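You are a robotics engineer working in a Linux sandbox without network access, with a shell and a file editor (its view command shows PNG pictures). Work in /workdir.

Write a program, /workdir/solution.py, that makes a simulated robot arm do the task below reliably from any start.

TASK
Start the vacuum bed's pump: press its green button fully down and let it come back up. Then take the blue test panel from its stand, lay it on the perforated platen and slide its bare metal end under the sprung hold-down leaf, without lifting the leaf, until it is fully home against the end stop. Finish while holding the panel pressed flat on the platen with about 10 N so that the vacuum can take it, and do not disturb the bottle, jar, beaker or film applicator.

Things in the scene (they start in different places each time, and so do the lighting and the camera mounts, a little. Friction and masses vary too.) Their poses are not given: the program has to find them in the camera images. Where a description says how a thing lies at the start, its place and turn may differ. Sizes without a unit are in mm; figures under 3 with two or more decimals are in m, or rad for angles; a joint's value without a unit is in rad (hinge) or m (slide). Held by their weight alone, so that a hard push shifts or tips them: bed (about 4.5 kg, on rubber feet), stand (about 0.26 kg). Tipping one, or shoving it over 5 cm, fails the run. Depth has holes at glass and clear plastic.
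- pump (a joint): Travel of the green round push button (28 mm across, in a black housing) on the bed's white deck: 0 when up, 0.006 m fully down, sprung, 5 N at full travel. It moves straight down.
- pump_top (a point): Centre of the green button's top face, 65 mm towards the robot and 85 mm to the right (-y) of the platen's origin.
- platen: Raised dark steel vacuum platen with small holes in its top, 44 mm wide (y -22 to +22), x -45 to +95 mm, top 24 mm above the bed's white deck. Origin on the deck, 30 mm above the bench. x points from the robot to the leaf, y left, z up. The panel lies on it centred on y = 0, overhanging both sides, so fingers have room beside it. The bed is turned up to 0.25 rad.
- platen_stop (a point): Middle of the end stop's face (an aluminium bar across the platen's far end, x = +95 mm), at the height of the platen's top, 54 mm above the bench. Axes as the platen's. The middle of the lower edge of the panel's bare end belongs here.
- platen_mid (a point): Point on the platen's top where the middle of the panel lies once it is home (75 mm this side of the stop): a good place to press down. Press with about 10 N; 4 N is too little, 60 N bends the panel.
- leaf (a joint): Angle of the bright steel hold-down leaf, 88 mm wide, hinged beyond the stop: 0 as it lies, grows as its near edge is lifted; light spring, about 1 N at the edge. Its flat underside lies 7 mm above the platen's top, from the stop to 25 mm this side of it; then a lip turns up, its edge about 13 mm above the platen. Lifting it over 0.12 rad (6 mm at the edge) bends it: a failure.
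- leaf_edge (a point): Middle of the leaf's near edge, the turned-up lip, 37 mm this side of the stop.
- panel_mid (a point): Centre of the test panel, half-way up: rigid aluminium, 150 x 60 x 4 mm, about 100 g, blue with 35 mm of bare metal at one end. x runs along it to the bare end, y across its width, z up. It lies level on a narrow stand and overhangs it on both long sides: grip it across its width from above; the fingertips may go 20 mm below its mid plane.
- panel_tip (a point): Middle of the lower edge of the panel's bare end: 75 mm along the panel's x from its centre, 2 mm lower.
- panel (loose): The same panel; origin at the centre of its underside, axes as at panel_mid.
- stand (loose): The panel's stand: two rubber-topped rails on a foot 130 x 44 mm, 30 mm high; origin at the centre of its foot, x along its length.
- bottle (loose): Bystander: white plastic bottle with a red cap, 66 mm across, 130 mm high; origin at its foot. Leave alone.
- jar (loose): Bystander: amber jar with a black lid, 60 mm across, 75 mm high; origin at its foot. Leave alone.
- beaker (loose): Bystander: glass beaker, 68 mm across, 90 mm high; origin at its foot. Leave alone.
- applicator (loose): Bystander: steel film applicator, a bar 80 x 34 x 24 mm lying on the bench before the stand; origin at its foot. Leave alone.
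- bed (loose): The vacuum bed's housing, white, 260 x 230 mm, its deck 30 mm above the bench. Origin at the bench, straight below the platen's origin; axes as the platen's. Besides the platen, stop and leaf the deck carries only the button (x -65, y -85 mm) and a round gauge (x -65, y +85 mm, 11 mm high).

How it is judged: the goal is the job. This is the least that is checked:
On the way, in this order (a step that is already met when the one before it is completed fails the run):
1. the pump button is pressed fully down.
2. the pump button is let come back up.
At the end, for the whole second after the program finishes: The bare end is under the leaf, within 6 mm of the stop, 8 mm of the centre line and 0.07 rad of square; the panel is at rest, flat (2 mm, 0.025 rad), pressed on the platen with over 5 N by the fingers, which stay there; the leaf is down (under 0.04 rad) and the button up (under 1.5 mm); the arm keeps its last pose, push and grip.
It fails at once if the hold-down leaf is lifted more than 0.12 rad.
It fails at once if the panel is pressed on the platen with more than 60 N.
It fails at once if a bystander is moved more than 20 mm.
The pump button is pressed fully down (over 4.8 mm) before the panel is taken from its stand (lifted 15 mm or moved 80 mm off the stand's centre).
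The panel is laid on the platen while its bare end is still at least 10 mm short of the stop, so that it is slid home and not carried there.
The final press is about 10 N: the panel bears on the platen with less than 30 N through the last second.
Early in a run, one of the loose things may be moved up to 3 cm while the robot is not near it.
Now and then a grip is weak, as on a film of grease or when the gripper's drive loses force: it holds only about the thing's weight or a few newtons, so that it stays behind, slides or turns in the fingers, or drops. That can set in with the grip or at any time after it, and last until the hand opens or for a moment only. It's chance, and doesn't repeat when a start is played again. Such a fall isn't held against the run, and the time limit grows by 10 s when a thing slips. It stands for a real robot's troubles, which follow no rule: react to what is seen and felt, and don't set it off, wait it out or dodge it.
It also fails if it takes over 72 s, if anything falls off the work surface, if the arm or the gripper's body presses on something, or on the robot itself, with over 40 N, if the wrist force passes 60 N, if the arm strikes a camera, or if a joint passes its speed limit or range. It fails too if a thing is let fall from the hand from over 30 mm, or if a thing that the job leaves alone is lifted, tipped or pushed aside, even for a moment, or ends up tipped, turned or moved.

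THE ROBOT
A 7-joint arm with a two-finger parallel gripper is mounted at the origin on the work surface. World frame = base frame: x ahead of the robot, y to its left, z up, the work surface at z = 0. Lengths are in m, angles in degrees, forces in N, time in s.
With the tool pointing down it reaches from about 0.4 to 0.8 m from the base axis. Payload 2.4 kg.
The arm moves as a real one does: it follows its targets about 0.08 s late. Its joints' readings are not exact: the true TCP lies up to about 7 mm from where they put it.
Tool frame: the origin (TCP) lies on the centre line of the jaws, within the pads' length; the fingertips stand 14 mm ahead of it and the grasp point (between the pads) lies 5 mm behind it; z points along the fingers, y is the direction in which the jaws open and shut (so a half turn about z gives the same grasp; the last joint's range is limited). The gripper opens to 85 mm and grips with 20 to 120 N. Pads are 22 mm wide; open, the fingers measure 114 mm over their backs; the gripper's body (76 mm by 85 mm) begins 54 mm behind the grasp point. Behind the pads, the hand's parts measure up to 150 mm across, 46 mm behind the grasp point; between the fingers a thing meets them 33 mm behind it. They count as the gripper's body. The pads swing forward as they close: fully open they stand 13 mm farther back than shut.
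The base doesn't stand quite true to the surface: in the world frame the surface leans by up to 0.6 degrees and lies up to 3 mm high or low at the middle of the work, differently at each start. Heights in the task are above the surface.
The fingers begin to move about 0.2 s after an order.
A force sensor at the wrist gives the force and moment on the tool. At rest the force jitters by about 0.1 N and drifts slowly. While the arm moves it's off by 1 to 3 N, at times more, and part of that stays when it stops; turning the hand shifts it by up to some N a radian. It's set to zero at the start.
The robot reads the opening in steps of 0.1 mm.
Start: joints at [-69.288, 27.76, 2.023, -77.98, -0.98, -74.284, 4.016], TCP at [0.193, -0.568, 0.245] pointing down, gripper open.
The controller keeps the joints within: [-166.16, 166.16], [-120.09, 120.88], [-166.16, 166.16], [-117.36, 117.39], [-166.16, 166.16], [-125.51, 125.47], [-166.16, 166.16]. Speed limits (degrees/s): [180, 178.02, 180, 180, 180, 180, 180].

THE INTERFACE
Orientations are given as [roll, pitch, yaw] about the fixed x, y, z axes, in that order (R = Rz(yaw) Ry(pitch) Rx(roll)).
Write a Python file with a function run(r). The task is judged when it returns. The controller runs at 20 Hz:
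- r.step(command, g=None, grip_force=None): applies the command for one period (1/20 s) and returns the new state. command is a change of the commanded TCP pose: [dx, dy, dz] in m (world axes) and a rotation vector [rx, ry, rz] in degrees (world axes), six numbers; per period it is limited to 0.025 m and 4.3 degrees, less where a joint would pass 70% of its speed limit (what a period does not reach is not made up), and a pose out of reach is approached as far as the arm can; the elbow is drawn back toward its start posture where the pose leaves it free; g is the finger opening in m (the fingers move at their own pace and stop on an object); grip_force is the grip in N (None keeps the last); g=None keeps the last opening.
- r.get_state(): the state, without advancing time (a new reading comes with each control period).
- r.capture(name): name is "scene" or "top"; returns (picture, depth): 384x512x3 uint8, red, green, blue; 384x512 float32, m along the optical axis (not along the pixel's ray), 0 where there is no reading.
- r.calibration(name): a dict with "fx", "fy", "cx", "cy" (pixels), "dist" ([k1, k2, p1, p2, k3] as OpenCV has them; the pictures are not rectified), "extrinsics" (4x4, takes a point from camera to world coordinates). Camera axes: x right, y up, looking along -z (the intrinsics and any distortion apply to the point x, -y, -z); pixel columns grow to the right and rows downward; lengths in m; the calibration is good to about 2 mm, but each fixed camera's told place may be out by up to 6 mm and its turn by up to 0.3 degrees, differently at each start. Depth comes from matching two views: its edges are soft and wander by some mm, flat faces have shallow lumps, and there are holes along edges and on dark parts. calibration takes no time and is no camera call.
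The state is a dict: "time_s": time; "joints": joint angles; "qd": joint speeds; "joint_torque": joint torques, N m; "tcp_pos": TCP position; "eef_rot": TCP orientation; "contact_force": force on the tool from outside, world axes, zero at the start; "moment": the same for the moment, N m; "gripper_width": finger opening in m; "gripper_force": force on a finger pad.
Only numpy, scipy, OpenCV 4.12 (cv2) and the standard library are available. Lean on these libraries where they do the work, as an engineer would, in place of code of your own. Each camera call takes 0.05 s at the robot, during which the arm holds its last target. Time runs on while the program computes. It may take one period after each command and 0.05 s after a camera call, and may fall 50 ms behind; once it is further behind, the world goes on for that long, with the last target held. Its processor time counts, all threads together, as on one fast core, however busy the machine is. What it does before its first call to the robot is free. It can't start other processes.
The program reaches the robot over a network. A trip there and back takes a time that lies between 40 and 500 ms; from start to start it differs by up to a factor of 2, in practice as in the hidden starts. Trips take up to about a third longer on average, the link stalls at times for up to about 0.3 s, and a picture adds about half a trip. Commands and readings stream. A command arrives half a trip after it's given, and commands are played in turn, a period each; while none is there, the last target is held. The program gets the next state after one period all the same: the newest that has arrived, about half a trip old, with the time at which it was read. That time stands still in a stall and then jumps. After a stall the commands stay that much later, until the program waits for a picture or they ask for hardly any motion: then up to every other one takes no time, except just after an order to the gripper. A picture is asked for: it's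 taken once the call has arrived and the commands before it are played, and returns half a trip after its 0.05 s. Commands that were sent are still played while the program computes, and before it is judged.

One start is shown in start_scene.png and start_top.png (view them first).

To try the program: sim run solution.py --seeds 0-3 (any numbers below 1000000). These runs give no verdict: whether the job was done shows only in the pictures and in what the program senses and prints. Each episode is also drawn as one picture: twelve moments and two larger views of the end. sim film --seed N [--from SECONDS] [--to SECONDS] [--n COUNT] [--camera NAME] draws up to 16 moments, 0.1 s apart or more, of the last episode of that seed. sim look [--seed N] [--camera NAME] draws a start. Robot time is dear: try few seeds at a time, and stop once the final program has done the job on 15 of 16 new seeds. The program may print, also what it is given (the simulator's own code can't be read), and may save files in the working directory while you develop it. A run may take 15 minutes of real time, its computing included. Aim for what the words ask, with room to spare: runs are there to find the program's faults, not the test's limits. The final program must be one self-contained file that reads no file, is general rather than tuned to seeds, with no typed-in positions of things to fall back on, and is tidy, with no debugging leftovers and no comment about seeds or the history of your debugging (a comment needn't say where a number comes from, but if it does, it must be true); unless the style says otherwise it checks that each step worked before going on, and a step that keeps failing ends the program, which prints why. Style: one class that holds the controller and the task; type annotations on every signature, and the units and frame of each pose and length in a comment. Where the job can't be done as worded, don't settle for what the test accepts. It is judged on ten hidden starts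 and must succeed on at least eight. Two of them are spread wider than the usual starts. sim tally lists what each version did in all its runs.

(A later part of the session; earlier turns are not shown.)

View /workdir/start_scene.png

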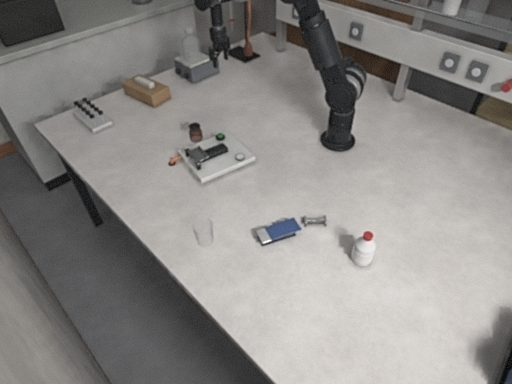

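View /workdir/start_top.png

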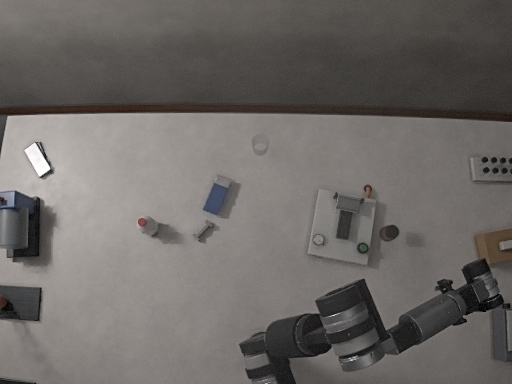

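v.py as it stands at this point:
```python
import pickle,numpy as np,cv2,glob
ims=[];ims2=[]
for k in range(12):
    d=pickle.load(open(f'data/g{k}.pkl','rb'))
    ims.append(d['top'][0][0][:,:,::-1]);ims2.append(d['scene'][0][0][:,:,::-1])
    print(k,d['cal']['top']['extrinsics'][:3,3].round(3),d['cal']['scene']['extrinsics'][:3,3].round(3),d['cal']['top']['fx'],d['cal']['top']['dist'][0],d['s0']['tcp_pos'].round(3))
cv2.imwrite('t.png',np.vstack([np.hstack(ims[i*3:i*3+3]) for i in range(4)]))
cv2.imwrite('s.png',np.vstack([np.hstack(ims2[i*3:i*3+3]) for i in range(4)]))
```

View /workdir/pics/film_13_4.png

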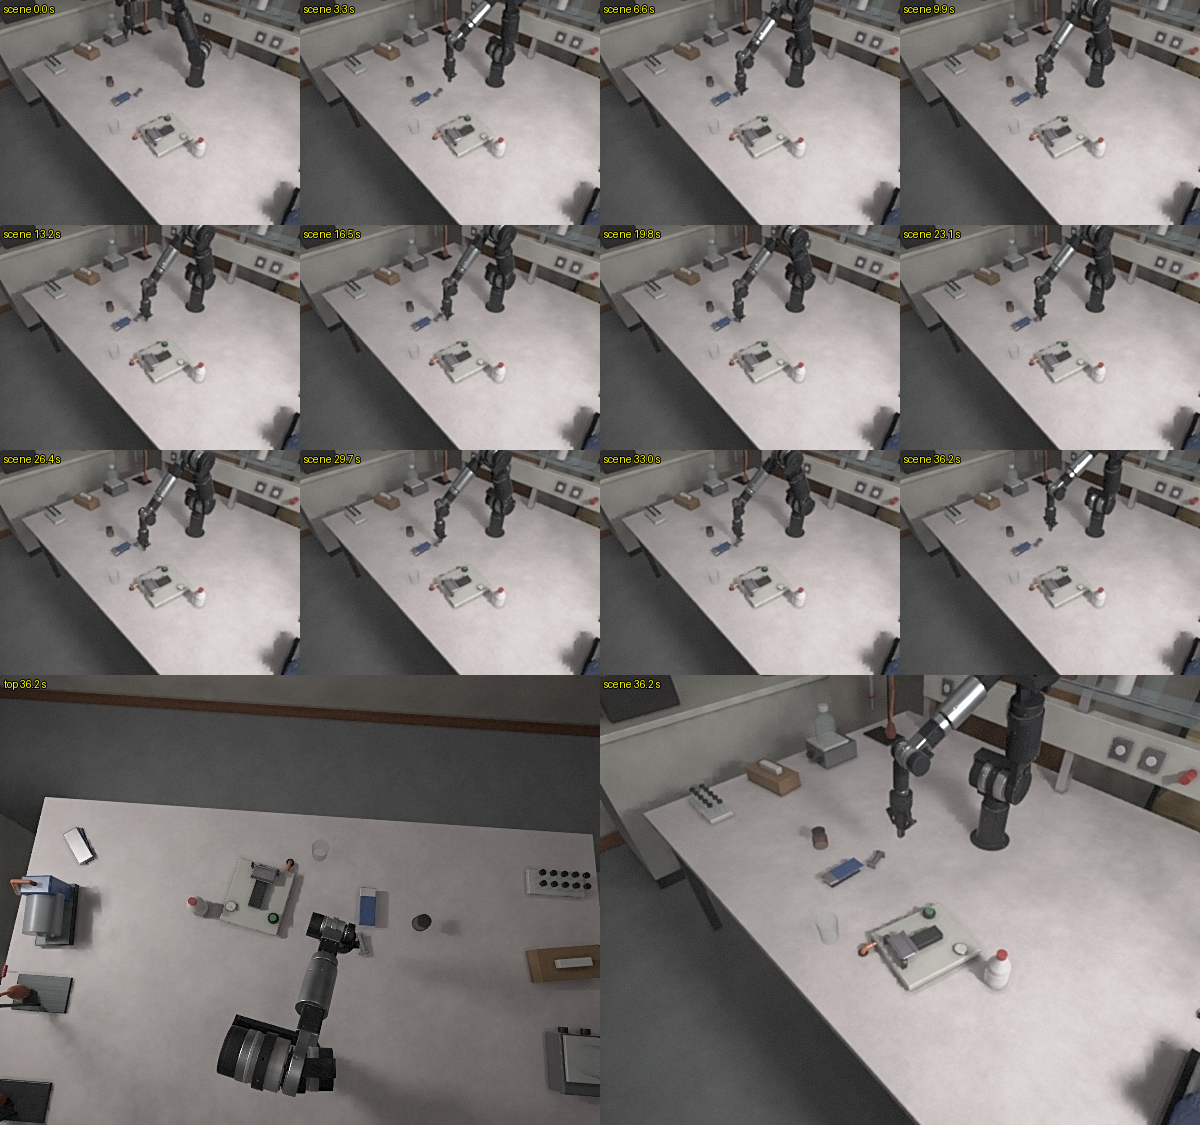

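```bash
cd /workdir; cat > solution.py <<'E'
"""Start the vacuum bed's pump, load the test panel under the leaf and press it flat.

The cameras find the bed and the panel. Touching the platen ties the cameras to the arm's
own readings. The panel is then handled in a look-and-act loop: wherever it is seen, the
next action follows from that, so a slip or a drop is put right by the same steps.

Units: m, rad, N and s, unless a comment says otherwise. Poses are 4x4 matrices.
Frames:
  world  the robot's base frame, as its readings give it
  bench  x and y of the world frame, z the height above the work surface
  bed    origin on the bench below the platen's origin, x towards the leaf, y left, z up
  panel  origin at the panel's centre, x towards its bare end, z out of its top face
  hand   at the TCP, x along the pads, y across the jaws, z pointing back from the fingers
"""
from collections import deque
from types import SimpleNamespace
from typing import Any, Callable, Optional, Sequence

import cv2
import numpy as np
from scipy.optimize import least_squares
from scipy.spatial.transform import Rotation
from scipy.special import expit

# Bed (m, bed frame).
DECK_HALF = (0.130, 0.115)
DECK_TOP = 0.030
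PLATEN_NEAR = -0.045
PLATEN_HALF_WIDTH = 0.022
PLATEN_TOP = 0.054
STOP_X = 0.095
LEAF_EDGE_X = 0.058
BUTTON = np.array([-0.065, -0.085, 0.054])  # centre of the top face
BUTTON_TRAVEL = 0.006

# Panel (m, panel frame).
PANEL_HALF_LENGTH = 0.075
PANEL_HALF_WIDTH = 0.030
PANEL_HALF_THICKNESS = 0.002
BARE_LENGTH = 0.035

# The panel's centre when it is laid down and when it is home (m, bed frame).
LAY_X = LEAF_EDGE_X - 0.010 - PANEL_HALF_LENGTH
HOME_X = STOP_X - PANEL_HALF_LENGTH
LYING_Z = PLATEN_TOP + PANEL_HALF_THICKNESS
# Heights at which the panel's centre lies level: bench, stand or deck, platen (m, bench frame).
LEVELS = np.array([0.0, DECK_TOP, PLATEN_TOP]) + PANEL_HALF_THICKNESS

# Gripper (m, hand frame).
OPEN = 0.085
TIP_AHEAD = 0.014  # shut fingertips ahead of the TCP
TIP_HALF = (0.011, 0.0075)  # half size of the shut fingertips in x and y
GRIP_DEPTH = 0.012  # fingertips below the panel's mid plane
GRIP_FORCE = 40.0  # N

PERIOD = 0.05  # s
STIFFNESS = 15000.0  # N/m, of the arm pressing down
PRESS_FORCE = 10.0  # N
LOOK_HEIGHT = 0.19  # m, bench frame: the TCP clears the bottle and the scene camera's view
REACH = (0.25, 0.95, 0.70)  # m, bench frame: least x, most x and most |y| searched
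X, Y, Z = np.eye(3)


class PanelLoader:
    """The arm's controller, its vision and the task. A failed step raises RuntimeError."""

    def __init__(self, robot: Any) -> None:
        self.robot = robot
        self.state: dict = robot.get_state()
        self.target: np.ndarray = self.state["tcp_pos"].copy()  # commanded TCP, m, world
        self.target_turn: Rotation = self.turn()  # commanded hand axes, world
        self.forces: deque = deque([self.state["contact_force"]], maxlen=3)  # N, world
        self.bench = np.zeros(3)  # the bench lies at z = a x + b y + c, m, world
        self.cameras = {name: self.make_camera(name) for name in ("top", "scene")}
        self.bed = np.eye(4)  # m, bench frame
        self.outline = np.eye(4)  # the bed by the scene camera's depth alone, m, bench frame
        self.panel = np.eye(4)  # as last seen or held, m, bench frame
        self.overview = SimpleNamespace()  # the top camera's view of the start

    # ------------------------------------------------------------------ geometry

    @staticmethod
    def pose(position: Sequence[float], yaw: float = 0.0) -> np.ndarray:
        """A level pose at a position (m) turned by yaw (rad), in the position's frame."""
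        pose = np.eye(4)
        pose[:3, :3] = Rotation.from_euler("z", yaw).as_matrix()
        pose[:3, 3] = position
        return pose

    @staticmethod
    def yaw(pose: np.ndarray) -> float:
        """Heading (rad) of a pose's x axis in its parent frame."""
        return float(np.arctan2(pose[1, 0], pose[0, 0]))

    @staticmethod
    def local(pose: np.ndarray, points: np.ndarray) -> np.ndarray:
        """Points (m) of a pose's parent frame, expressed in the pose's own frame."""
        return (points - pose[:3, 3]) @ pose[:3, :3]

    @staticmethod
    def soft_box(points: np.ndarray, half: Sequence[float], blur: float) -> np.ndarray:
        """1 inside a centred rectangle, 0 outside, with blurred edges (all in m, one frame)."""
        return expit((np.asarray(half) - np.abs(points[..., :2])) / blur).prod(axis=-1)

    @staticmethod
    def tip_ahead(opening: float) -> float:
        """How far (m, hand frame) the fingertips stand ahead of the TCP at an opening (m)."""
        return TIP_AHEAD - 0.013 * (opening / OPEN) ** 2.7

    def on_bed(self, x: float, y: float, z: float) -> np.ndarray:
        """The pose (bench frame) that is square to the bed at a point (m, bed frame)."""
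        return self.bed @ self.pose((x, y, z))

    def bench_z(self, point: np.ndarray) -> float:
        """World z (m) of the bench below a point (m, world or bench frame)."""
        return float(self.bench @ (point[0], point[1], 1.0))

    # ------------------------------------------------------------------ motion

    def tcp(self) -> np.ndarray:
        """The measured TCP (m, bench frame)."""
        return self.state["tcp_pos"] - Z * self.bench_z(self.state["tcp_pos"])

    def turn(self) -> Rotation:
        """The measured hand axes (world frame)."""
        tool = Rotation.from_euler("xyz", self.state["eef_rot"], degrees=True)
        return tool * Rotation.from_euler("x", np.pi)

    def hand(self) -> np.ndarray:
        """The commanded hand pose (m, bench frame)."""
        pose = self.pose(self.target - Z * self.bench_z(self.target))
        pose[:3, :3] = self.target_turn.as_matrix()
        return pose

    def force(self) -> np.ndarray:
        """The force on the hand (N, world), averaged over the last few readings."""
        return np.mean(self.forces, axis=0)

    def tick(self, shift: Sequence[float] = (0, 0, 0), spin: Sequence[float] = (0, 0, 0),
             opening: Optional[float] = None) -> None:
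        """One period: shift (m) and spin (rotation vector, rad) the target, in world axes."""
        self.state = self.robot.step([*shift, *np.degrees(spin)], opening, GRIP_FORCE)
        self.target = self.target + shift
        self.target_turn = Rotation.from_rotvec(spin) * self.target_turn
        self.forces.append(self.state["contact_force"])

    def settle(self) -> None:
        """Hold the target until fresh readings show the arm at rest on it."""
        still = 0
        for _ in range(30):
            before = self.state
            self.tick()
            if self.state["time_s"] > before["time_s"]:
                moved = np.linalg.norm(self.state["tcp_pos"] - before["tcp_pos"])  # m
                error = np.linalg.norm(self.state["tcp_pos"] - self.target)  # m
                still = still + 1 if moved < 0.0003 and error < 0.003 else 0
            if still >= 3:
                return
        self.target, self.target_turn = self.state["tcp_pos"].copy(), self.turn()
        raise RuntimeError("the arm did not reach its target")

    def move(self, goal: np.ndarray, speed: float = 0.28,
             check: Optional[Callable[[], None]] = None) -> None:
        """Swing the hand round the base to a pose (m, bench frame) at a mean speed (m/s)."""
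        end = goal[:3, 3] + Z * self.bench_z(goal[:3, 3])  # m, world
        first, last = (np.array([np.hypot(p[0], p[1]), np.arctan2(p[1], p[0]), p[2]])
                       for p in (self.target, end))  # radius m, azimuth rad, z m
        length = np.linalg.norm((last - first) * (1, max(first[0], last[0]), 1))  # m
        spin = (Rotation.from_matrix(goal[:3, :3]) * self.target_turn.inv()).as_rotvec()
        duration = max(length / speed, np.sqrt(length / 0.22), np.linalg.norm(spin) / 0.75)
        shares = 0.5 - 0.5 * np.cos(np.linspace(0, np.pi, int(duration / PERIOD) + 3))
        for share, gain in zip(shares[1:], np.diff(shares)):
            radius, azimuth, z = first + share * (last - first)
            point = np.array([radius * np.cos(azimuth), radius * np.sin(azimuth), z])
            self.tick(point - self.target, spin * gain)
            if check:
                check()

    def rise(self, height: float) -> None:
        """Take the TCP straight up to at least a height (m, bench frame), hand upright."""
        hand = self.hand()
        if hand[2, 2] < 0.995:
            self.move(hand @ self.pose(0.04 * Z))
            hand = self.hand()
        self.move(self.pose((*hand[:2, 3], max(height, hand[2, 3])), self.yaw(hand)))

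    def creep(self, direction: np.ndarray, distance: float, limit: float = 2.5,
              lead: float = 0.0013) -> SimpleNamespace:
        """Advance along a direction (world) until a force (N) resists or a distance (m) is done.

        The target never runs more than lead (m) ahead of the measured TCP, which bounds the
        contact force however late the readings are. Returns the contact point (m, bench frame;
        None without contact), the force reading before the move (N, world) and a trace of
        (advance m, resisting force N).
        """
        self.settle()
        zero, start, start_target = self.force(), self.state["tcp_pos"], self.target
        trace = []
        for _ in range(int(distance / 0.0001) + 40):
            advance = (self.state["tcp_pos"] - start) @ direction
            ordered = (self.target - start_target) @ direction
            resistance = (zero - self.state["contact_force"]) @ direction
            trace.append((advance, resistance))
            if resistance > limit:
                point = self.tcp()
                self.tick(direction * (advance - ordered))
                return SimpleNamespace(point=point, zero=zero, trace=np.array(trace))
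            if ordered >= distance - 1e-6 and advance > distance - 0.0015:
                break
            step = np.clip(advance + lead - ordered, 0.00005, lead / 2.5)
            self.tick(direction * min(step, distance - ordered))
        return SimpleNamespace(point=None, zero=zero, trace=np.array(trace))

    def touch(self, direction: np.ndarray, distance: float, what: str) -> np.ndarray:
        """Creep until contact and return the TCP there (m, bed frame); distance in m."""
        point = self.creep(direction, distance).point
        if point is None:
            raise RuntimeError(f"felt nothing at {what}")
        return self.local(self.bed, point)

    def press_step(self, zero: np.ndarray, wanted: float) -> np.ndarray:
        """One period's shift (m, world) towards pressing down with the wanted force (N)."""
        error = self.state["contact_force"][2] - zero[2] - wanted  # N
        return Z * np.clip(0.2 * error / STIFFNESS, -0.0001, 0.0003)

    def set_fingers(self, opening: float) -> float:
        """Order an opening (m), wait for the fingers to stop and return their opening (m)."""
        self.tick(opening=opening)
        ordered, still = self.state["time_s"], 0
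        for _ in range(40):
            before = self.state
            self.tick()
            if self.state["time_s"] > max(before["time_s"], ordered + 0.4):
                moved = abs(self.state["gripper_width"] - before["gripper_width"])
                still = still + 1 if moved < 0.0003 else 0
            if still >= 2:
                break
        return self.state["gripper_width"]

    def check_held(self) -> None:
        """Fail unless the fingers stand as far apart as the panel is wide."""
        opening = self.state["gripper_width"]  # m
        if abs(opening - 2 * PANEL_HALF_WIDTH) > 0.006:
            raise RuntimeError(f"the panel is not in the grip (opening {opening * 1e3:.0f} mm)")

    # ------------------------------------------------------------------ vision

    def make_camera(self, name: str) -> SimpleNamespace:
        """A camera's origin (m) and pixel rays (per m of depth), in the world frame as told."""
        cal = self.robot.calibration(name)
        matrix = np.array([[cal["fx"], 0, cal["cx"]], [0, cal["fy"], cal["cy"]], [0, 0, 1]])
        pixels = np.stack(np.meshgrid(np.arange(512.0), np.arange(384.0)), axis=-1)
        flat = cv2.undistortPoints(pixels.reshape(-1, 1, 2), matrix, np.asarray(cal["dist"]))
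        rays = np.dstack([flat.reshape(384, 512, 2) * (1, -1), -np.ones((384, 512))])
        mount = np.asarray(cal["extrinsics"])
        return SimpleNamespace(origin=mount[:3, 3].copy(), rays=rays @ mount[:3, :3].T)

    def look(self, name: str, frames: int = 2) -> SimpleNamespace:
        """Average a few pictures: colours, and each pixel's point (m, bench frame)."""
        camera = self.cameras[name]
        pictures, depths = zip(*(self.robot.capture(name) for _ in range(frames)))
        readings = np.count_nonzero(depths, axis=0)
        depth = np.sum(depths, axis=0) / np.maximum(readings, 1)
        points = camera.origin + camera.rays * depth[..., None]
        in_reach = ((readings > 0) & (points[..., 0] > REACH[0]) & (points[..., 0] < REACH[1])
                    & (np.abs(points[..., 1]) < REACH[2]) & (points[..., 2] > -0.03))
        holes = cv2.morphologyEx(np.uint8(readings == 0), cv2.MORPH_OPEN, np.ones((2, 2)))
        hidden = cv2.dilate(holes | np.uint8(points[..., 2] > 0.11) & np.uint8(readings > 0),
                            np.ones((5, 5))) > 0
        return SimpleNamespace(camera=camera, rgb=np.mean(pictures, axis=0, dtype=np.float32),
                               points=points, valid=in_reach & ~hidden, in_reach=in_reach,
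                               holes=holes > 0, hidden=hidden)

    @staticmethod
    def level_camera(view: SimpleNamespace) -> np.ndarray:
        """Fit the bench, z = a x + b y + c (m, world), and measure the camera's z from it."""
        points = view.points[view.valid][::5]
        terms = np.column_stack([points[:, :2], np.ones(len(points))])
        plane = np.array([0.0, 0.0, np.median(points[:, 2])])
        for band in (0.015, 0.008, 0.008):  # m
            near = np.abs(points[:, 2] - terms @ plane) < band
            plane = np.linalg.lstsq(terms[near], points[near, 2], rcond=None)[0]
        view.camera.rays[..., 2] -= view.camera.rays[..., :2] @ plane[:2]
        for points in (view.camera.origin, view.points):
            points[..., 2] -= points[..., :2] @ plane[:2] + plane[2]
        return plane

    @staticmethod
    def on_plane(camera: SimpleNamespace, pixels: np.ndarray, plane: np.ndarray) -> np.ndarray:
        """Where the masked pixels' rays meet the xy plane of a pose (m, bench frame)."""
        rays, normal = camera.rays[pixels], plane[:3, 2]
        depth = (plane[:3, 3] - camera.origin) @ normal / (rays @ normal)
        return camera.origin + rays * depth[:, None]

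    @staticmethod
    def largest_blob(mask: np.ndarray, least: int, what: str) -> np.ndarray:
        """The largest connected part of a mask, which must have at least so many pixels."""
        _, labels, stats, _ = cv2.connectedComponentsWithStats(np.uint8(mask))
        areas = stats[1:, cv2.CC_STAT_AREA]
        if areas.max(initial=0) < least:
            raise RuntimeError(f"cannot see {what}")
        return labels == 1 + areas.argmax()

    def find_button(self, view: SimpleNamespace) -> np.ndarray:
        """The centre of the green button's top (m, bench frame)."""
        red, green, blue = np.moveaxis(view.rgb, -1, 0)
        greenness = green - (red + blue) / 2
        greenness -= green * np.median((greenness / (green + 1))[view.valid])
        raised = np.abs(view.points[..., 2] - BUTTON[2]) < 0.02
        blob = self.largest_blob(view.valid & raised & (greenness > np.maximum(6, 0.1 * green)),
                                 8, "the green button")
        around = cv2.dilate(np.uint8(blob), np.ones((5, 5))) > 0
        weights = np.clip(greenness[around] - 0.35 * greenness[blob].max(), 0, None)
        points = self.on_plane(view.camera, around, self.pose(BUTTON[2] * Z))
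        return np.average(points, axis=0, weights=weights)

    def fit_outline(self, view: SimpleNamespace, guesses: Sequence[np.ndarray]) -> np.ndarray:
        """The bed's pose from its outline in depth, from the best guess (m, bench frame)."""
        centre = np.mean([guess[:2, 3] for guess in guesses], axis=0)
        near = np.linalg.norm(view.points[..., :2] - centre, axis=-1) < 0.23
        points = view.points[view.valid & near]
        if len(points) < 2000:
            raise RuntimeError("cannot see enough of the bed")
        heights = np.minimum(points[:, 2], DECK_TOP)

        def misfit(place: np.ndarray, blur: float) -> np.ndarray:  # x m, y m, yaw rad; m
            inside = self.local(self.pose((*place[:2], 0), place[2]), points)
            return DECK_TOP * self.soft_box(inside, DECK_HALF, blur) - heights

        place = min((np.array([*guess[:2, 3], self.yaw(guess)]) for guess in guesses),
                    key=lambda start: np.abs(misfit(start, 0.003)).sum())
        for blur, loss in ((0.008, "soft_l1"), (0.003, "cauchy")):
            place = least_squares(misfit, place, args=(blur,), loss=loss, f_scale=0.006,
                                  x_scale=(1, 1, 8), ftol=1e-4).x
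        if np.mean(np.abs(misfit(place, 0.003)) > 0.015) > 0.2:
            raise RuntimeError("the bed's outline does not fit")
        return self.pose((*place[:2], 0), place[2])

    def find_bed(self, view: SimpleNamespace) -> tuple[np.ndarray, np.ndarray]:
        """The bed placed by its button, and by its outline alone (poses, m, bench frame)."""
        button = self.find_button(view)
        guesses = [self.pose(button, yaw) @ self.pose(-BUTTON) for yaw in np.arange(-0.6, 0.65, 0.1)]
        outline = self.fit_outline(view, guesses)
        bed = self.pose(button, self.yaw(outline)) @ self.pose(-BUTTON)
        if np.linalg.norm(bed[:2, 3] - outline[:2, 3]) > 0.02:
            raise RuntimeError("the button is not where the bed should have it")
        return bed, outline

    def follow_bed(self, view: SimpleNamespace) -> None:
        """Move the bed's pose along if the scene camera shows that it has been shifted."""
        outline = self.fit_outline(view, [self.outline])
        if np.linalg.norm(outline[:2, 3] - self.outline[:2, 3]) > 0.005:
            print("The bed has been moved.")
            self.bed = outline @ np.linalg.inv(self.outline) @ self.bed
            self.outline = outline

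    def panel_plane(self, view: SimpleNamespace, blob: np.ndarray) -> np.ndarray:
        """A pose (m, bench frame) mid-way through the blue part, x along it either way."""
        core = cv2.erode(np.uint8(blob), np.ones((3, 3))) > 0
        points = view.points[core & view.in_reach]
        if len(points) < 30:
            raise RuntimeError("cannot see enough of the panel")
        centre = points.mean(axis=0)
        along = np.linalg.svd((points - centre)[:, :2], full_matrices=False)[2][0]
        plane = self.pose(centre, np.arctan2(along[1], along[0]))
        inside = self.local(plane, points)
        slopes = np.linalg.lstsq(inside[:, :2], inside[:, 2], rcond=None)[0]
        slopes *= np.abs(slopes) > (0.09, 0.25)  # less than this is the depth's own unevenness
        tilt = Rotation.from_euler("YX", np.arctan(slopes) * (-1, 1))
        plane[:3, :3] = plane[:3, :3] @ tilt.as_matrix()
        plane = plane @ self.pose(-PANEL_HALF_THICKNESS * Z)
        level = LEVELS[np.abs(LEVELS - plane[2, 3]).argmin()]
        if not slopes.any() and abs(level - plane[2, 3]) < 0.005:
            plane[2, 3] = level
        return plane

    def find_panel(self, view: SimpleNamespace) -> np.ndarray:
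        """The panel's pose (m, bench frame), from a rectangle fitted to its blue part."""
        blueness = view.rgb[..., 2] - view.rgb[..., 0]
        blue = (blueness > 12) & (blueness > 0.22 * view.rgb[..., 2])
        blob = self.largest_blob(blue & view.in_reach, 80, "the blue panel")
        blob = cv2.morphologyEx(np.uint8(blob), cv2.MORPH_CLOSE, np.ones((3, 3))) > 0
        plane = self.panel_plane(view, blob)
        if plane[:2, 0] @ self.panel[:2, 0] < 0:
            plane = plane @ self.pose((0, 0, 0), np.pi)

        pixels = (cv2.dilate(np.uint8(blob), np.ones((25, 25))) > 0) & ~view.hidden
        points, values = self.on_plane(view.camera, pixels, plane), blueness[pixels]
        seen = np.ones(len(points), bool)
        if abs(plane[2, 3] - LYING_Z) < 0.005:
            seen = self.local(self.bed, points)[:, 0] < LEAF_EDGE_X - 0.020
        inside, values = self.local(plane, points[seen]), values[seen]
        half = (PANEL_HALF_LENGTH - BARE_LENGTH / 2, PANEL_HALF_WIDTH)  # m

        def misfit(p: np.ndarray) -> np.ndarray:  # x m, y m, yaw rad, blue level, ground level
            box = self.soft_box(self.local(self.pose((*p[:2], 0), p[2]), inside), half, 0.002)
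            return p[4] + (p[3] - p[4]) * box - values

        level = np.median(blueness[blob])
        fit = least_squares(misfit, [0, 0, 0, level, 0], x_scale=(1, 1, 20, 1e4, 1e4), ftol=1e-5)
        if np.sum(fit.fun ** 2) > 0.25 * level ** 2 * blob.sum():
            raise RuntimeError("the blue patch is not shaped like the panel")
        middle = plane @ self.pose((*fit.x[:2], 0), fit.x[2])

        # The bare end carries on in the blue part's plane. Where depth cannot tell the two
        # ends apart, the panel is taken to point the nearer way to how it last did.
        inside = self.local(middle, points)
        off_plane = np.abs(self.local(middle, view.points[pixels])[:, 2])
        ends = [(np.abs(inside[:, 0] - side * PANEL_HALF_LENGTH) < 0.010)
                & (np.abs(inside[:, 1]) < 0.020) for side in (1, -1)]
        if all(end.any() for end in ends):
            ahead, behind = (np.median(off_plane[end]) for end in ends)
            if ahead > 0.015 and behind < 0.005:
                middle = middle @ self.pose((0, 0, 0), np.pi)
        return middle @ self.pose(BARE_LENGTH / 2 * X)

    def carry_height(self, start: np.ndarray, end: np.ndarray) -> float:
        """A TCP height that clears all that stands between two points (m, bench frame)."""
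        view = self.overview
        glass = self.on_plane(view.camera, view.holes, self.pose(0.09 * Z))  # beaker's height
        points = np.vstack([view.points[view.in_reach & (view.points[..., 2] > 0.07)], glass])
        points = points[(points[:, 2] < 0.15)]
        way = self.pose((start + end) / 2 * (1, 1, 0), np.arctan2(*(end - start)[1::-1]))
        half = (np.linalg.norm((end - start)[:2]) / 2 + 0.05, 0.11)  # m
        tops = points[self.soft_box(self.local(way, points), half, 0.001) > 0.5, 2]
        return max(start[2], 0.07, np.percentile(tops, 95) if len(tops) > 10 else 0) + 0.027

    # ------------------------------------------------------------------ task steps

    def survey(self) -> None:
        """Level both cameras on the bench and make them agree on where the bed is."""
        self.cameras = {name: self.make_camera(name) for name in self.cameras}
        views = [self.look(name) for name in ("top", "scene")]
        self.bench = np.mean([self.level_camera(view) for view in views], axis=0)
        beds = [self.find_bed(view)[0] for view in views]
        if np.linalg.norm(beds[0][:2, 3] - beds[1][:2, 3]) > 0.028:
            raise RuntimeError("the cameras disagree about the bed")
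        self.bed = self.pose((beds[0][:3, 3] + beds[1][:3, 3]) / 2, self.yaw(beds[0]))
        for view, bed in zip(views, beds):
            view.camera.origin += self.bed[:3, 3] - bed[:3, 3]
        self.overview = views[0]

    def look_at_bed(self) -> np.ndarray:
        """From a place that hides none of it, find the bed's pose (m, bench frame)."""
        self.rise(0.10)
        self.move(self.on_bed(-0.075, -0.02, LOOK_HEIGHT))
        bed, self.outline = self.find_bed(self.look("scene"))
        return bed

    def feel_bed(self) -> None:
        """Touch the platen's top, side and near end to find the bed in the arm's readings."""
        self.tick(opening=0.0)
        self.bed = self.look_at_bed()
        top = PLATEN_TOP + TIP_AHEAD  # TCP height with the fingertips on the platen
        side = PLATEN_HALF_WIDTH + TIP_HALF[1]  # TCP y against the platen's side
        near = PLATEN_NEAR - TIP_HALF[0]  # TCP x against its near end
        margin, low = 0.017, top - 0.009

        self.move(self.on_bed(-0.020, 0, top + 0.015))
        self.bench[2] += self.touch(-Z, 0.028, "the platen's top")[2] - top
        self.move(self.on_bed(-0.020, 0, top + 0.004))
        self.move(self.on_bed(-0.020, side + margin, top + 0.003))
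        if self.creep(-Z, top + 0.003 - low, lead=0.002).point is not None:
            raise RuntimeError("no room beside the platen")
        dy = self.touch(-self.bed[:3, 1], 2 * margin, "the platen's side")[1] - side
        self.bed = self.on_bed(0, dy, 0)
        self.move(self.on_bed(-0.020, side + 0.007, low))
        self.move(self.on_bed(near - margin, side + 0.007, low))
        self.move(self.on_bed(near - margin, 0, low))
        dx = self.touch(self.bed[:3, 0], 2 * margin, "the platen's end")[0] - near
        self.bed = self.on_bed(dx, 0, 0)
        self.move(self.on_bed(near - 0.006, 0, low))

    def press_button(self) -> None:
        """Push the button to its end stop, feeling its spring on the way down and back."""
        above = BUTTON[2] + TIP_AHEAD + 0.010
        self.rise(above)
        self.move(self.on_bed(*BUTTON[:2], above))
        self.move(self.on_bed(*BUTTON[:2], above - 0.006))
        push = self.creep(-Z, 0.016, limit=8.0, lead=0.001)
        advance, resistance = push.trace.T
        if push.point is None or advance[-1] - advance[resistance < 1.2][-1] < 0.0035:
            raise RuntimeError("the button did not go fully down")
        for _ in range(5):
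            self.tick(self.press_step(push.zero, 8.0))
        self.move(self.pose(push.point + Z * BUTTON_TRAVEL / 3, self.yaw(self.bed)))
        self.settle()
        if self.force()[2] - push.zero[2] < 1.0:
            raise RuntimeError("the button did not come back up")

    def align_cameras(self) -> None:
        """Shift the cameras so that they see the bed where the fingers felt it."""
        shift = self.bed[:3, 3] - self.look_at_bed()[:3, 3]  # m, bench frame
        self.outline[:3, 3] += shift
        for camera in self.cameras.values():
            camera.origin += shift

    def look_at_panel(self) -> None:
        """With the hand empty and raised, update the panel's and the bed's poses."""
        view = self.look("scene")
        try:
            self.follow_bed(view)
        except RuntimeError as problem:
            print(f"Keeping the bed's last pose: {problem}.")
        try:
            self.panel = self.find_panel(view)
            if self.panel[2, 2] > 0.999:
                return
        except RuntimeError as problem:
            print(f"Trying the top camera: {problem}.")
        azimuth = np.arctan2(self.panel[1, 3], self.panel[0, 3])
        azimuth -= np.copysign(0.65, azimuth)
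        self.move(self.pose((0.45 * np.cos(azimuth), 0.45 * np.sin(azimuth), LOOK_HEIGHT), azimuth))
        self.panel = self.find_panel(self.look("top"))

    def on_platen(self, off_centre: float, off_square: float) -> bool:
        """Whether the panel lies flat on the platen, within limits in m and rad (bed frame)."""
        panel = np.linalg.inv(self.bed) @ self.panel
        x, y, z = panel[:3, 3]
        return bool(PLATEN_NEAR < x < HOME_X + 0.008 and abs(y) < off_centre
                    and abs(z - LYING_Z) < 0.001 and panel[2, 2] > 0.999
                    and abs(self.yaw(panel)) < off_square)

    def is_home(self) -> bool:
        """Whether the panel is seen against the stop, centred and square."""
        short = HOME_X - self.local(self.bed, self.panel[:3, 3])[0]  # m
        return self.on_platen(0.005, 0.05) and short < 0.004

    def grip(self, place: np.ndarray) -> np.ndarray:
        """Grip the panel across its width at a pose in its mid plane (m, bench frame).

        Returns the force reading (N, world) from before the fingers touched anything.
        """
        swing = self.tip_ahead(2 * PANEL_HALF_WIDTH) - self.tip_ahead(OPEN)  # m
        normal = place[:3, 2]
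        clear = self.tip_ahead(OPEN) + 0.010  # TCP above the mid plane, m
        self.tick(opening=OPEN)
        self.move(place @ self.pose((clear + 0.05) * Z))
        self.move(place @ self.pose(clear * Z))
        on_floor = place[2, 3] < LEVELS[1] - 0.005
        descent = self.creep(-normal, 0.010 + GRIP_DEPTH - swing, lead=0.0013 if on_floor else 0.002)
        if descent.point is not None:
            hand = self.hand()
            hand[:3, 3] = descent.point
            self.move(hand @ self.pose((swing - 0.0005) * Z))
        self.set_fingers(0.0)
        self.check_held()
        return descent.zero

    def fetch_panel(self) -> None:
        """Pick the panel up and lay it on the platen, its bare end short of the leaf."""
        self.tick(opening=OPEN)
        self.move(self.pose((*self.panel[:2, 3], LOOK_HEIGHT), self.yaw(self.panel)))
        if self.panel[2, 2] > 0.999:
            self.look_at_panel()
        self.grip(self.panel)
        above_panel = self.local(self.panel, self.tcp())[2]  # m
        lay = self.on_bed(LAY_X, 0, LYING_Z + above_panel)
        height = self.carry_height(self.panel[:3, 3], lay[:3, 3])
        self.rise(height)
        self.check_held()
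        self.move(self.on_bed(LAY_X, 0, height), 0.22, self.check_held)
        self.panel = self.on_bed(LAY_X, 0, LYING_Z)
        self.move(lay @ self.pose(0.009 * Z), 0.06, self.check_held)
        if self.creep(-Z, 0.018).point is None:
            raise RuntimeError("the panel did not meet the platen")

    def slide_home(self) -> None:
        """Grip the lying panel, which centres it, and slide it lightly up to the stop."""
        x, y, _ = self.local(self.bed, self.panel[:3, 3])
        gap = HOME_X - x  # m
        y = np.sign(y) * max(abs(y) - 0.006, 0)
        zero = self.grip(self.on_bed(x, y, LYING_Z))
        if y:
            self.move(self.pose(-y * self.bed[:3, 1]) @ self.hand(), 0.02)
            self.settle()
        forward = self.bed[:3, 0]
        start, start_target = self.state["tcp_pos"], self.target
        for _ in range(200):
            advance = (self.state["tcp_pos"] - start) @ forward
            ordered = (self.target - start_target) @ forward
            push = self.state["contact_force"] - zero  # N, world
            if -push @ forward > 5.0 + 0.6 * max(push[2], 0):
                self.tick(forward * (advance - ordered))
                if advance < gap - 0.008:
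                    raise RuntimeError("the panel is blocked short of the stop")
                return
            if advance > gap + 0.010:
                break
            self.check_held()
            lead = 0.0035 if ordered < gap - 0.006 else 0.0013  # m
            sink = self.press_step(zero, 2.0)
            sink[2] = max(sink[2], start_target[2] - 0.003 - self.target[2])
            self.tick(sink + forward * np.clip(advance + lead - ordered, 0.00005, lead / 2.5))
        raise RuntimeError("the end stop was not felt")

    def let_go(self) -> None:
        """Open the fingers and raise the hand out of the scene camera's way."""
        self.set_fingers(OPEN)
        self.rise(LOOK_HEIGHT)

    def load_panel(self) -> None:
        """Look and act until the panel is seen home."""
        for _ in range(8):
            self.attempt(self.look_at_panel)
            if self.is_home():
                return
            action = self.slide_home if self.on_platen(0.012, 0.25) else self.fetch_panel
            try:
                action()
            except RuntimeError as problem:
                print(f"{action.__name__}: {problem}.")
            self.let_go()
        raise RuntimeError("the panel could not be brought home")

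    def press_panel(self) -> None:
        """Press on the panel's middle with the shut fingertips and keep the force."""
        top = LYING_Z + PANEL_HALF_THICKNESS + TIP_AHEAD  # TCP height at contact, m
        self.tick(opening=0.0)
        self.move(self.on_bed(HOME_X, 0, top + 0.02))
        if self.set_fingers(0.0) > 0.003:
            raise RuntimeError("the fingers did not shut")
        self.move(self.on_bed(HOME_X, 0, top + 0.004))
        contact = self.creep(-Z, 0.008, lead=0.0009)
        if contact.point is None or abs(contact.point[2] - top) > 0.003:
            raise RuntimeError("the panel's top is not at the height of a flat panel")
        steady = 0
        for _ in range(100):
            before = self.state["time_s"]
            pressing = self.force()[2] - contact.zero[2]  # N
            if abs(pressing - PRESS_FORCE) < 1.0:
                self.tick()
                steady += self.state["time_s"] > before
            else:
                self.tick(0.5 * self.press_step(contact.zero, PRESS_FORCE))
                steady = 0
            if steady >= 12:
                print(f"The panel is home and pressed with {pressing:.1f} N.")
                return
        raise RuntimeError("the press did not settle")

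    def attempt(self, step: Callable[[], None]) -> None:
        """Run a step, up to three times."""
        for _ in range(3):
            try:
                return step()
            except RuntimeError as problem:
                print(f"{step.__name__}: {problem}.")
        raise RuntimeError(f"{step.__name__} keeps failing")

    def run(self) -> None:
        """Do the whole task, or stop and say why."""
        try:
            for step in (self.survey, self.feel_bed, self.press_button, self.align_cameras):
                self.attempt(step)
            self.load_panel()
            self.attempt(self.press_panel)
        except RuntimeError as problem:
            print(f"Stopped: {problem}.")


def run(r: Any) -> None:
    """Entry point."""
    PanelLoader(r).run()
E
cat > off.py <<'E'
import pickle,numpy as np,time
import solution as S
np.set_printoptions(suppress=True,precision=1,linewidth=200)
class F:
    def __init__(s,d):s.d=d;s.i={'top':0,'scene':0}
    def get_state(s):return s.d['s0']
    def calibration(s,n):return s.d['cal'][n]
    def capture(s,n):s.i[n]+=1;return s.d[n][(s.i[n]-1)%4]
f=lambda L,p:np.r_[p[:3,3]*1e3,L.yaw(p)*1e3,np.arccos(min(p[2,2],1))*1e3]
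for k in range(12):
    L=S.PanelLoader(F(pickle.load(open(f'data/g{k}.pkl','rb'))));t=time.process_time();L.survey();t=time.process_time()-t
    print(k,round(t,2),f(L,L.bed),round(L.bench_z(L.bed[:3,3])*1e3,1))
    for n in('top','scene'):
        t=time.process_time();v=L.look(n);b,o=L.find_bed(v);p=L.find_panel(v);print('   ',n,f(L,b)-f(L,L.bed),f(L,o)-f(L,b),f(L,p),round(time.process_time()-t,2),L.carry_height(p[:3,3],L.on_bed(S.LAY_X,0,0)[:3,3]))
E
OMP_NUM_THREADS=1 python3 off.py
```

```text
0 0.54 [ 563.3  123.8    0.  -248.1    0. ] 5.1
    top [ 0.2 -0.3  0.  -3.5  0. ] [ 9.5 -0.7 -0.   0.   0. ] [ 565.7 -198.7   32.   138.2    0. ] 0.27 0.097
    scene [ 0.3 -0.3  0.  -6.   0. ] [-1.6 -8.  -0.   0.   0. ] [ 559.3 -202.7   32.   149.1    0. ] 0.23 0.097
1 0.5 [ 425.3 -159.4    0.   225.7    0. ] -4.3
    top [-0.3  0.1  0.   2.8 -0. ] [ 5.9  0.1 -0.   0.   0. ] [599.7 256.1  32.  239.3   0. ] 0.28 0.1007222984532723
    scene [ 1.  -0.5  0.   5.9  0. ] [ -3.7 -11.   -0.   -0.    0. ] [591.  245.2  32.  239.6   0. ] 0.21 0.1007222984532723
2 0.43 [ 538.6  194.     0.  -203.2    0. ] 2.8
    top [ 0.1 -0.2  0.  -2.2  0. ] [ 9.6  0.1 -0.   0.   0. ] [ 635.1 -121.1   32.  -342.4    0. ] 0.27 0.097
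    scene [-0.   0.1  0.  10.4  0. ] [ -1.1 -10.3  -0.   -0.    0. ] [ 630.2 -127.3   32.  -345.4    0. ] 0.25 0.097
3 0.59 [ 555.4  221.3    0.  -204.9    0. ] 3.8
    top [ 0.2 -0.4  0.  -3.1  0. ] [ 9.1 -1.2 -0.   0.   0. ] [ 565.6 -218.6   32.   -13.3    0. ] 0.26 0.097
    scene [-0.1  0.2 -0.  -3.3  0. ] [-1.7 -9.5 -0.   0.   0. ] [ 562.3 -220.4   32.     7.8    0. ] 0.23 0.097
4 0.45 [ 479.2 -118.2    0.    30.3    0. ] -2.9
    top [-0.5  0.4  0.   5.6  0. ] [ 7.1 -0.7 -0.   0.   0. ] [ 623.7   89.5   32.  -357.8    0. ] 0.26 0.097
    scene [ 0.  -0.1  0.  20.3  0. ] [ -0.6 -12.1  -0.    0.    0. ] [ 617.1   82.8   32.  -343.9    0. ] 0.22 0.097
5 0.45 [ 481.7 -261.1    0.  -116.4    0. ] -2.9
    top [ 0.6 -0.7  0.  -8.4  0. ] [ 5.3 -1.3 -0.   0.   0. ] [ 498.5  159.    32.  -155.9    0. ] 0.26 0.097
    scene [-0.6  0.6  0.  26.4  0. ] [ -1.  -13.3  -0.    0.    0. ] [ 489.   152.8   32.  -134.7    0. ] 0.19 0.097
6 0.44 [492.4 264.1   0.  -52.1   0. ] 8.4
    top [-0.3  0.2  0.   4.2  0. ] [ 8.6 -0.9 -0.  -0.   0. ] [ 551.  -140.5   32.   197.1    0. ] 0.24 0.097
    scene [-0.2  0.2  0.   1.   0. ] [-0.7 -7.4 -0.  -0.   0. ] [ 544.8 -142.6   32.   202.6    0. ] 0.21 0.097
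7 0.5 [ 434.5 -139.3    0.  -130.8    0. ] -1.4
    top [ 0.2 -0.1 -0.  -1.4  0. ] [ 7. -2. -0.  0.  0.] [594.4 113.8  32.  -25.3   0. ] 0.27 0.097
    scene [ 0.   0.1 -0.   7.3 -0. ] [ -1.6 -15.4  -0.    0.    0. ] [587.6 103.9  32.  -28.9   0. ] 0.23 0.097
8 0.59 [432.7 309.5   0.  132.8   0. ] 1.3
    top [-0.1  0.2  0.   2.9  0. ] [ 5.9  1.7 -0.   0.   0. ] [ 551.3 -106.9   32.   239.4    0. ] 0.26 0.11700000000000008
    scene [ 0.  -0.1 -0.   8.9  0. ] [-0.6 -7.3 -0.   0.   0. ] [ 545.6 -110.5   32.   251.3    0. ] 0.25 0.11700000000000008
9 0.53 [ 486.1 -175.4    0.   150.     0. ] -0.7
    top [-0.3  0.1 -0.   3.5  0. ] [ 7.2 -2.2 -0.   0.   0. ] [ 623.4   69.6   32.  -235.     0. ] 0.29 0.097
    scene [-0.  -0.1  0.  -4.2  0. ] [ -1.  -11.7  -0.    0.    0. ] [ 615.2   67.    32.  -220.8    0. ] 0.22 0.097
10 0.45 [ 501.8  139.1    0.  -167.6    0. ] 2.3
    top [-0.2  0.   0.   0.7 -0. ] [ 8.1 -0.6 -0.   0.   0. ] [ 488.5 -292.9   32.  -212.4    0. ] 0.23 0.097
    scene [  0.4  -0.4  -0.  -12.3  -0. ] [-1.6 -8.8 -0.   0.   0. ] [ 483.1 -295.4   32.  -200.6    0. ] 0.26 0.097
11 0.51 [ 563.9  105.8    0.  -241.7    0. ] 1.0
    top [ 0.5 -0.4  0.  -6.8  0. ] [ 7.2 -0.3 -0.   0.   0. ] [ 617.2 -183.2   32.  -537.3    0. ] 0.23 0.097
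    scene [-0.2  0.3  0.  23.7  0. ] [ -1.4 -12.4  -0.    0.    0. ] [ 613.7 -190.5   32.  -537.1    0. ] 0.21 0.097
```

```bash
cd /workdir; python3 - <<'E'
s=open('solution.py').read()
def rep(a,b):
    global s
    assert s.count(a)==1,a
    s=s.replace(a,b)
rep('''        beds = [self.find_bed(view)[0] for view in views]
''','''        beds, outlines = zip(*(self.find_bed(view) for view in views))
''')
rep('''        for view, bed in zip(views, beds):
            view.camera.origin += self.bed[:3, 3] - bed[:3, 3]
        self.overview = views[0]
''','''        for view, bed, outline in zip(views, beds, outlines):
            shift = self.bed[:3, 3] - bed[:3, 3]  # m, bench frame
            view.camera.origin += shift
            outline[:3, 3] += shift
        self.overview, self.outline = views[0], outlines[1]
''')
rep('''    def look_at_bed(self) -> np.ndarray:
        """From a place that hides none of it, find the bed's pose (m, bench frame)."""
''','''    def view_of_bed(self) -> SimpleNamespace:
        """The scene camera's view, with the hand near the bed but hiding none of it."""
''')
rep('''        bed, self.outline = self.find_bed(self.look("scene"))
        return bed
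''','''        return self.look("scene")
''')
rep("self.bed = self.look_at_bed()","self.follow_bed(self.view_of_bed())")
rep('''        shift = self.bed[:3, 3] - self.look_at_bed()[:3, 3]  # m, bench frame
''','''        view = self.view_of_bed()
        shift = self.on_bed(*BUTTON)[:3, 3] - self.find_button(view)  # m, bench frame
        self.outline = self.fit_outline(view, [self.outline])
''')
open('solution.py','w').write(s)
E
cat > harness.py <<'E'
import pickle,os,time,numpy as np,functools
NS={};exec(open('/workdir/solution.py').read(),NS)
np.set_printoptions(suppress=True,precision=1,linewidth=200)
class Tap:
    def __init__(s,r):s.r=r;s.log=[];s.pics=[];s.tag='';s.L=None;s.hook=None
    def get_state(s):return s.r.get_state()
    def calibration(s,n):return s.r.calibration(n)
    def capture(s,n):
        p=s.r.capture(n);s.pics.append((s.L.state['time_s'],s.tag,n,p));return p
    def step(s,c,g=None,f=None):
        if s.hook:g=s.hook(s,g)
        st=s.r.step(c,g,f);s.log.append(dict(st,tag=s.tag,cmd=s.L.target+np.array(c[:3]),bed=s.L.bed.copy(),bench=s.L.bench.copy()));return st
def go(r,hook=None,patch=None):
    t=Tap(r);t.hook=hook;L=NS['PanelLoader'](t);t.L=L;marks=[]
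    def wrap(n):
        f=getattr(L,n)
        @functools.wraps(f)
        def w(*a,**k):
            old=t.tag;t.tag=n;i=len(t.log);b=L.bed.copy();z=L.bench[2]
            try:return f(*a,**k)
            finally:
                t.tag=old;F=np.array([l['contact_force'] for l in t.log[i:]] or [[0,0,0]]);x=''
                if n=='look_at_panel':
                    p=np.linalg.inv(L.bed)@L.panel;x=f'panel/bed {p[:3,3]*1e3} yaw {L.yaw(p):.3f} tilt {np.arccos(min(1,p[2,2])):.2f}'
                if n=='feel_bed':x=f'bed {L.bed[:2,3]*1e3} yaw {L.yaw(L.bed):.2f} shift {L.local(b,L.bed[:3,3])[:2]*1e3} dz {(L.bench[2]-z)*1e3:.1f}'
                if n in('slide_home','fetch_panel','press_panel','grip'):x=f"tcp/bed {L.local(L.bed,L.tcp())*1e3} w {L.state['gripper_width']*1e3:.1f}"
                print(f"[{L.state['time_s']:.1f}] {n} |F|max {np.abs(F).max(0)} {x}");marks.append((L.state['time_s'],n,L.bed.copy(),L.panel.copy(),{k:c.origin.copy() for k,c in L.cameras.items()}))
        setattr(L,n,w)
    for n in 'survey feel_bed press_button look_at_panel grip fetch_panel slide_home press_panel'.split():wrap(n)
    if patch:patch(L,t)
    try:L.run()
    finally:
        fn=f'data/r{int(time.time())%100000}_{os.getpid()}.pkl';pickle.dump(dict(log=t.log,pics=t.pics,marks=marks,cal={n:r.calibration(n) for n in('top','scene')}),open(fn,'wb'));print(fn)
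E
cat > dev1.py <<'E'
exec(open('/workdir/harness.py').read())
def patch(L,t):
    f=L.press_button;Z=np.array([0,0,1.])
    def press_button():
        t.tag='extra';L.move(L.on_bed(-.065,-.04,.059));L.move(L.on_bed(-.02,-.04,.059));print('other side',L.touch(L.bed[:3,1],.02,'x')*1e3);L.move(L.on_bed(-.02,-.036,.059));f()
    L.press_button=press_button
def run(r):go(r,patch=patch)
E
sim run dev1.py --seeds 4
```

```text
seed 4: ran (66.87 s, 0.17 s of it while the program computed)
  peaks (forces smoothed over 0.04 s; joint_speed as a share of its limit): {'wrist_N': 12.97, 'joint_speed': 0.28}
  printed:
    [0.0] survey |F|max [0 0 0] 
    The bed has been moved.
    [18.5] feel_bed |F|max [ 3.8  3.6 13.7] bed [572.6 218.3] yaw -0.21 shift [17.6  0.5] dz -2.0
    other side [-20.  -37.9  60.5]
    [26.4] press_button |F|max [ 2.2  5.9 11.3] 
    [27.7] look_at_panel |F|max [0 0 0] panel/bed [  80.3 -425.4   32. ] yaw 0.207 tilt 0.00
    [30.1] look_at_panel |F|max [0 0 0] panel/bed [  80.  -425.4   32. ] yaw 0.223 tilt 0.00
    [34.2] grip |F|max [1.6 1.5 9.2] tcp/bed [  80.4 -425.9   30. ] w 58.7
    [41.4] fetch_panel |F|max [1.9 2.2 9.9] tcp/bed [-26.8  -0.4  54.7] w 58.6
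    [42.9] look_at_panel |F|max [0 0 0] panel/bed [-24.4  -2.7  56. ] yaw -0.016 tilt 0.00
    [48.3] grip |F|max [ 1.9  2.3 11.7] tcp/bed [-24.1  -0.2  54.1] w 58.7
    [52.4] slide_home |F|max [ 6.6  2.3 11.7] tcp/bed [15.8 -0.4 54.3] w 58.6
    [53.9] look_at_panel |F|max [0 0 0] panel/bed [16.8 -2.7 56. ] yaw -0.014 tilt 0.00
    The panel is home and pressed with 9.1 N.
    [65.5] press_panel |F|max [1.3 0.9 9.1] tcp/bed [20.3 -0.4 72. ] w 0.0
    data/r17325_14157.pkl
seed 4 drawn, picture: /workdir/pics/film_14_4.png
1 run
```

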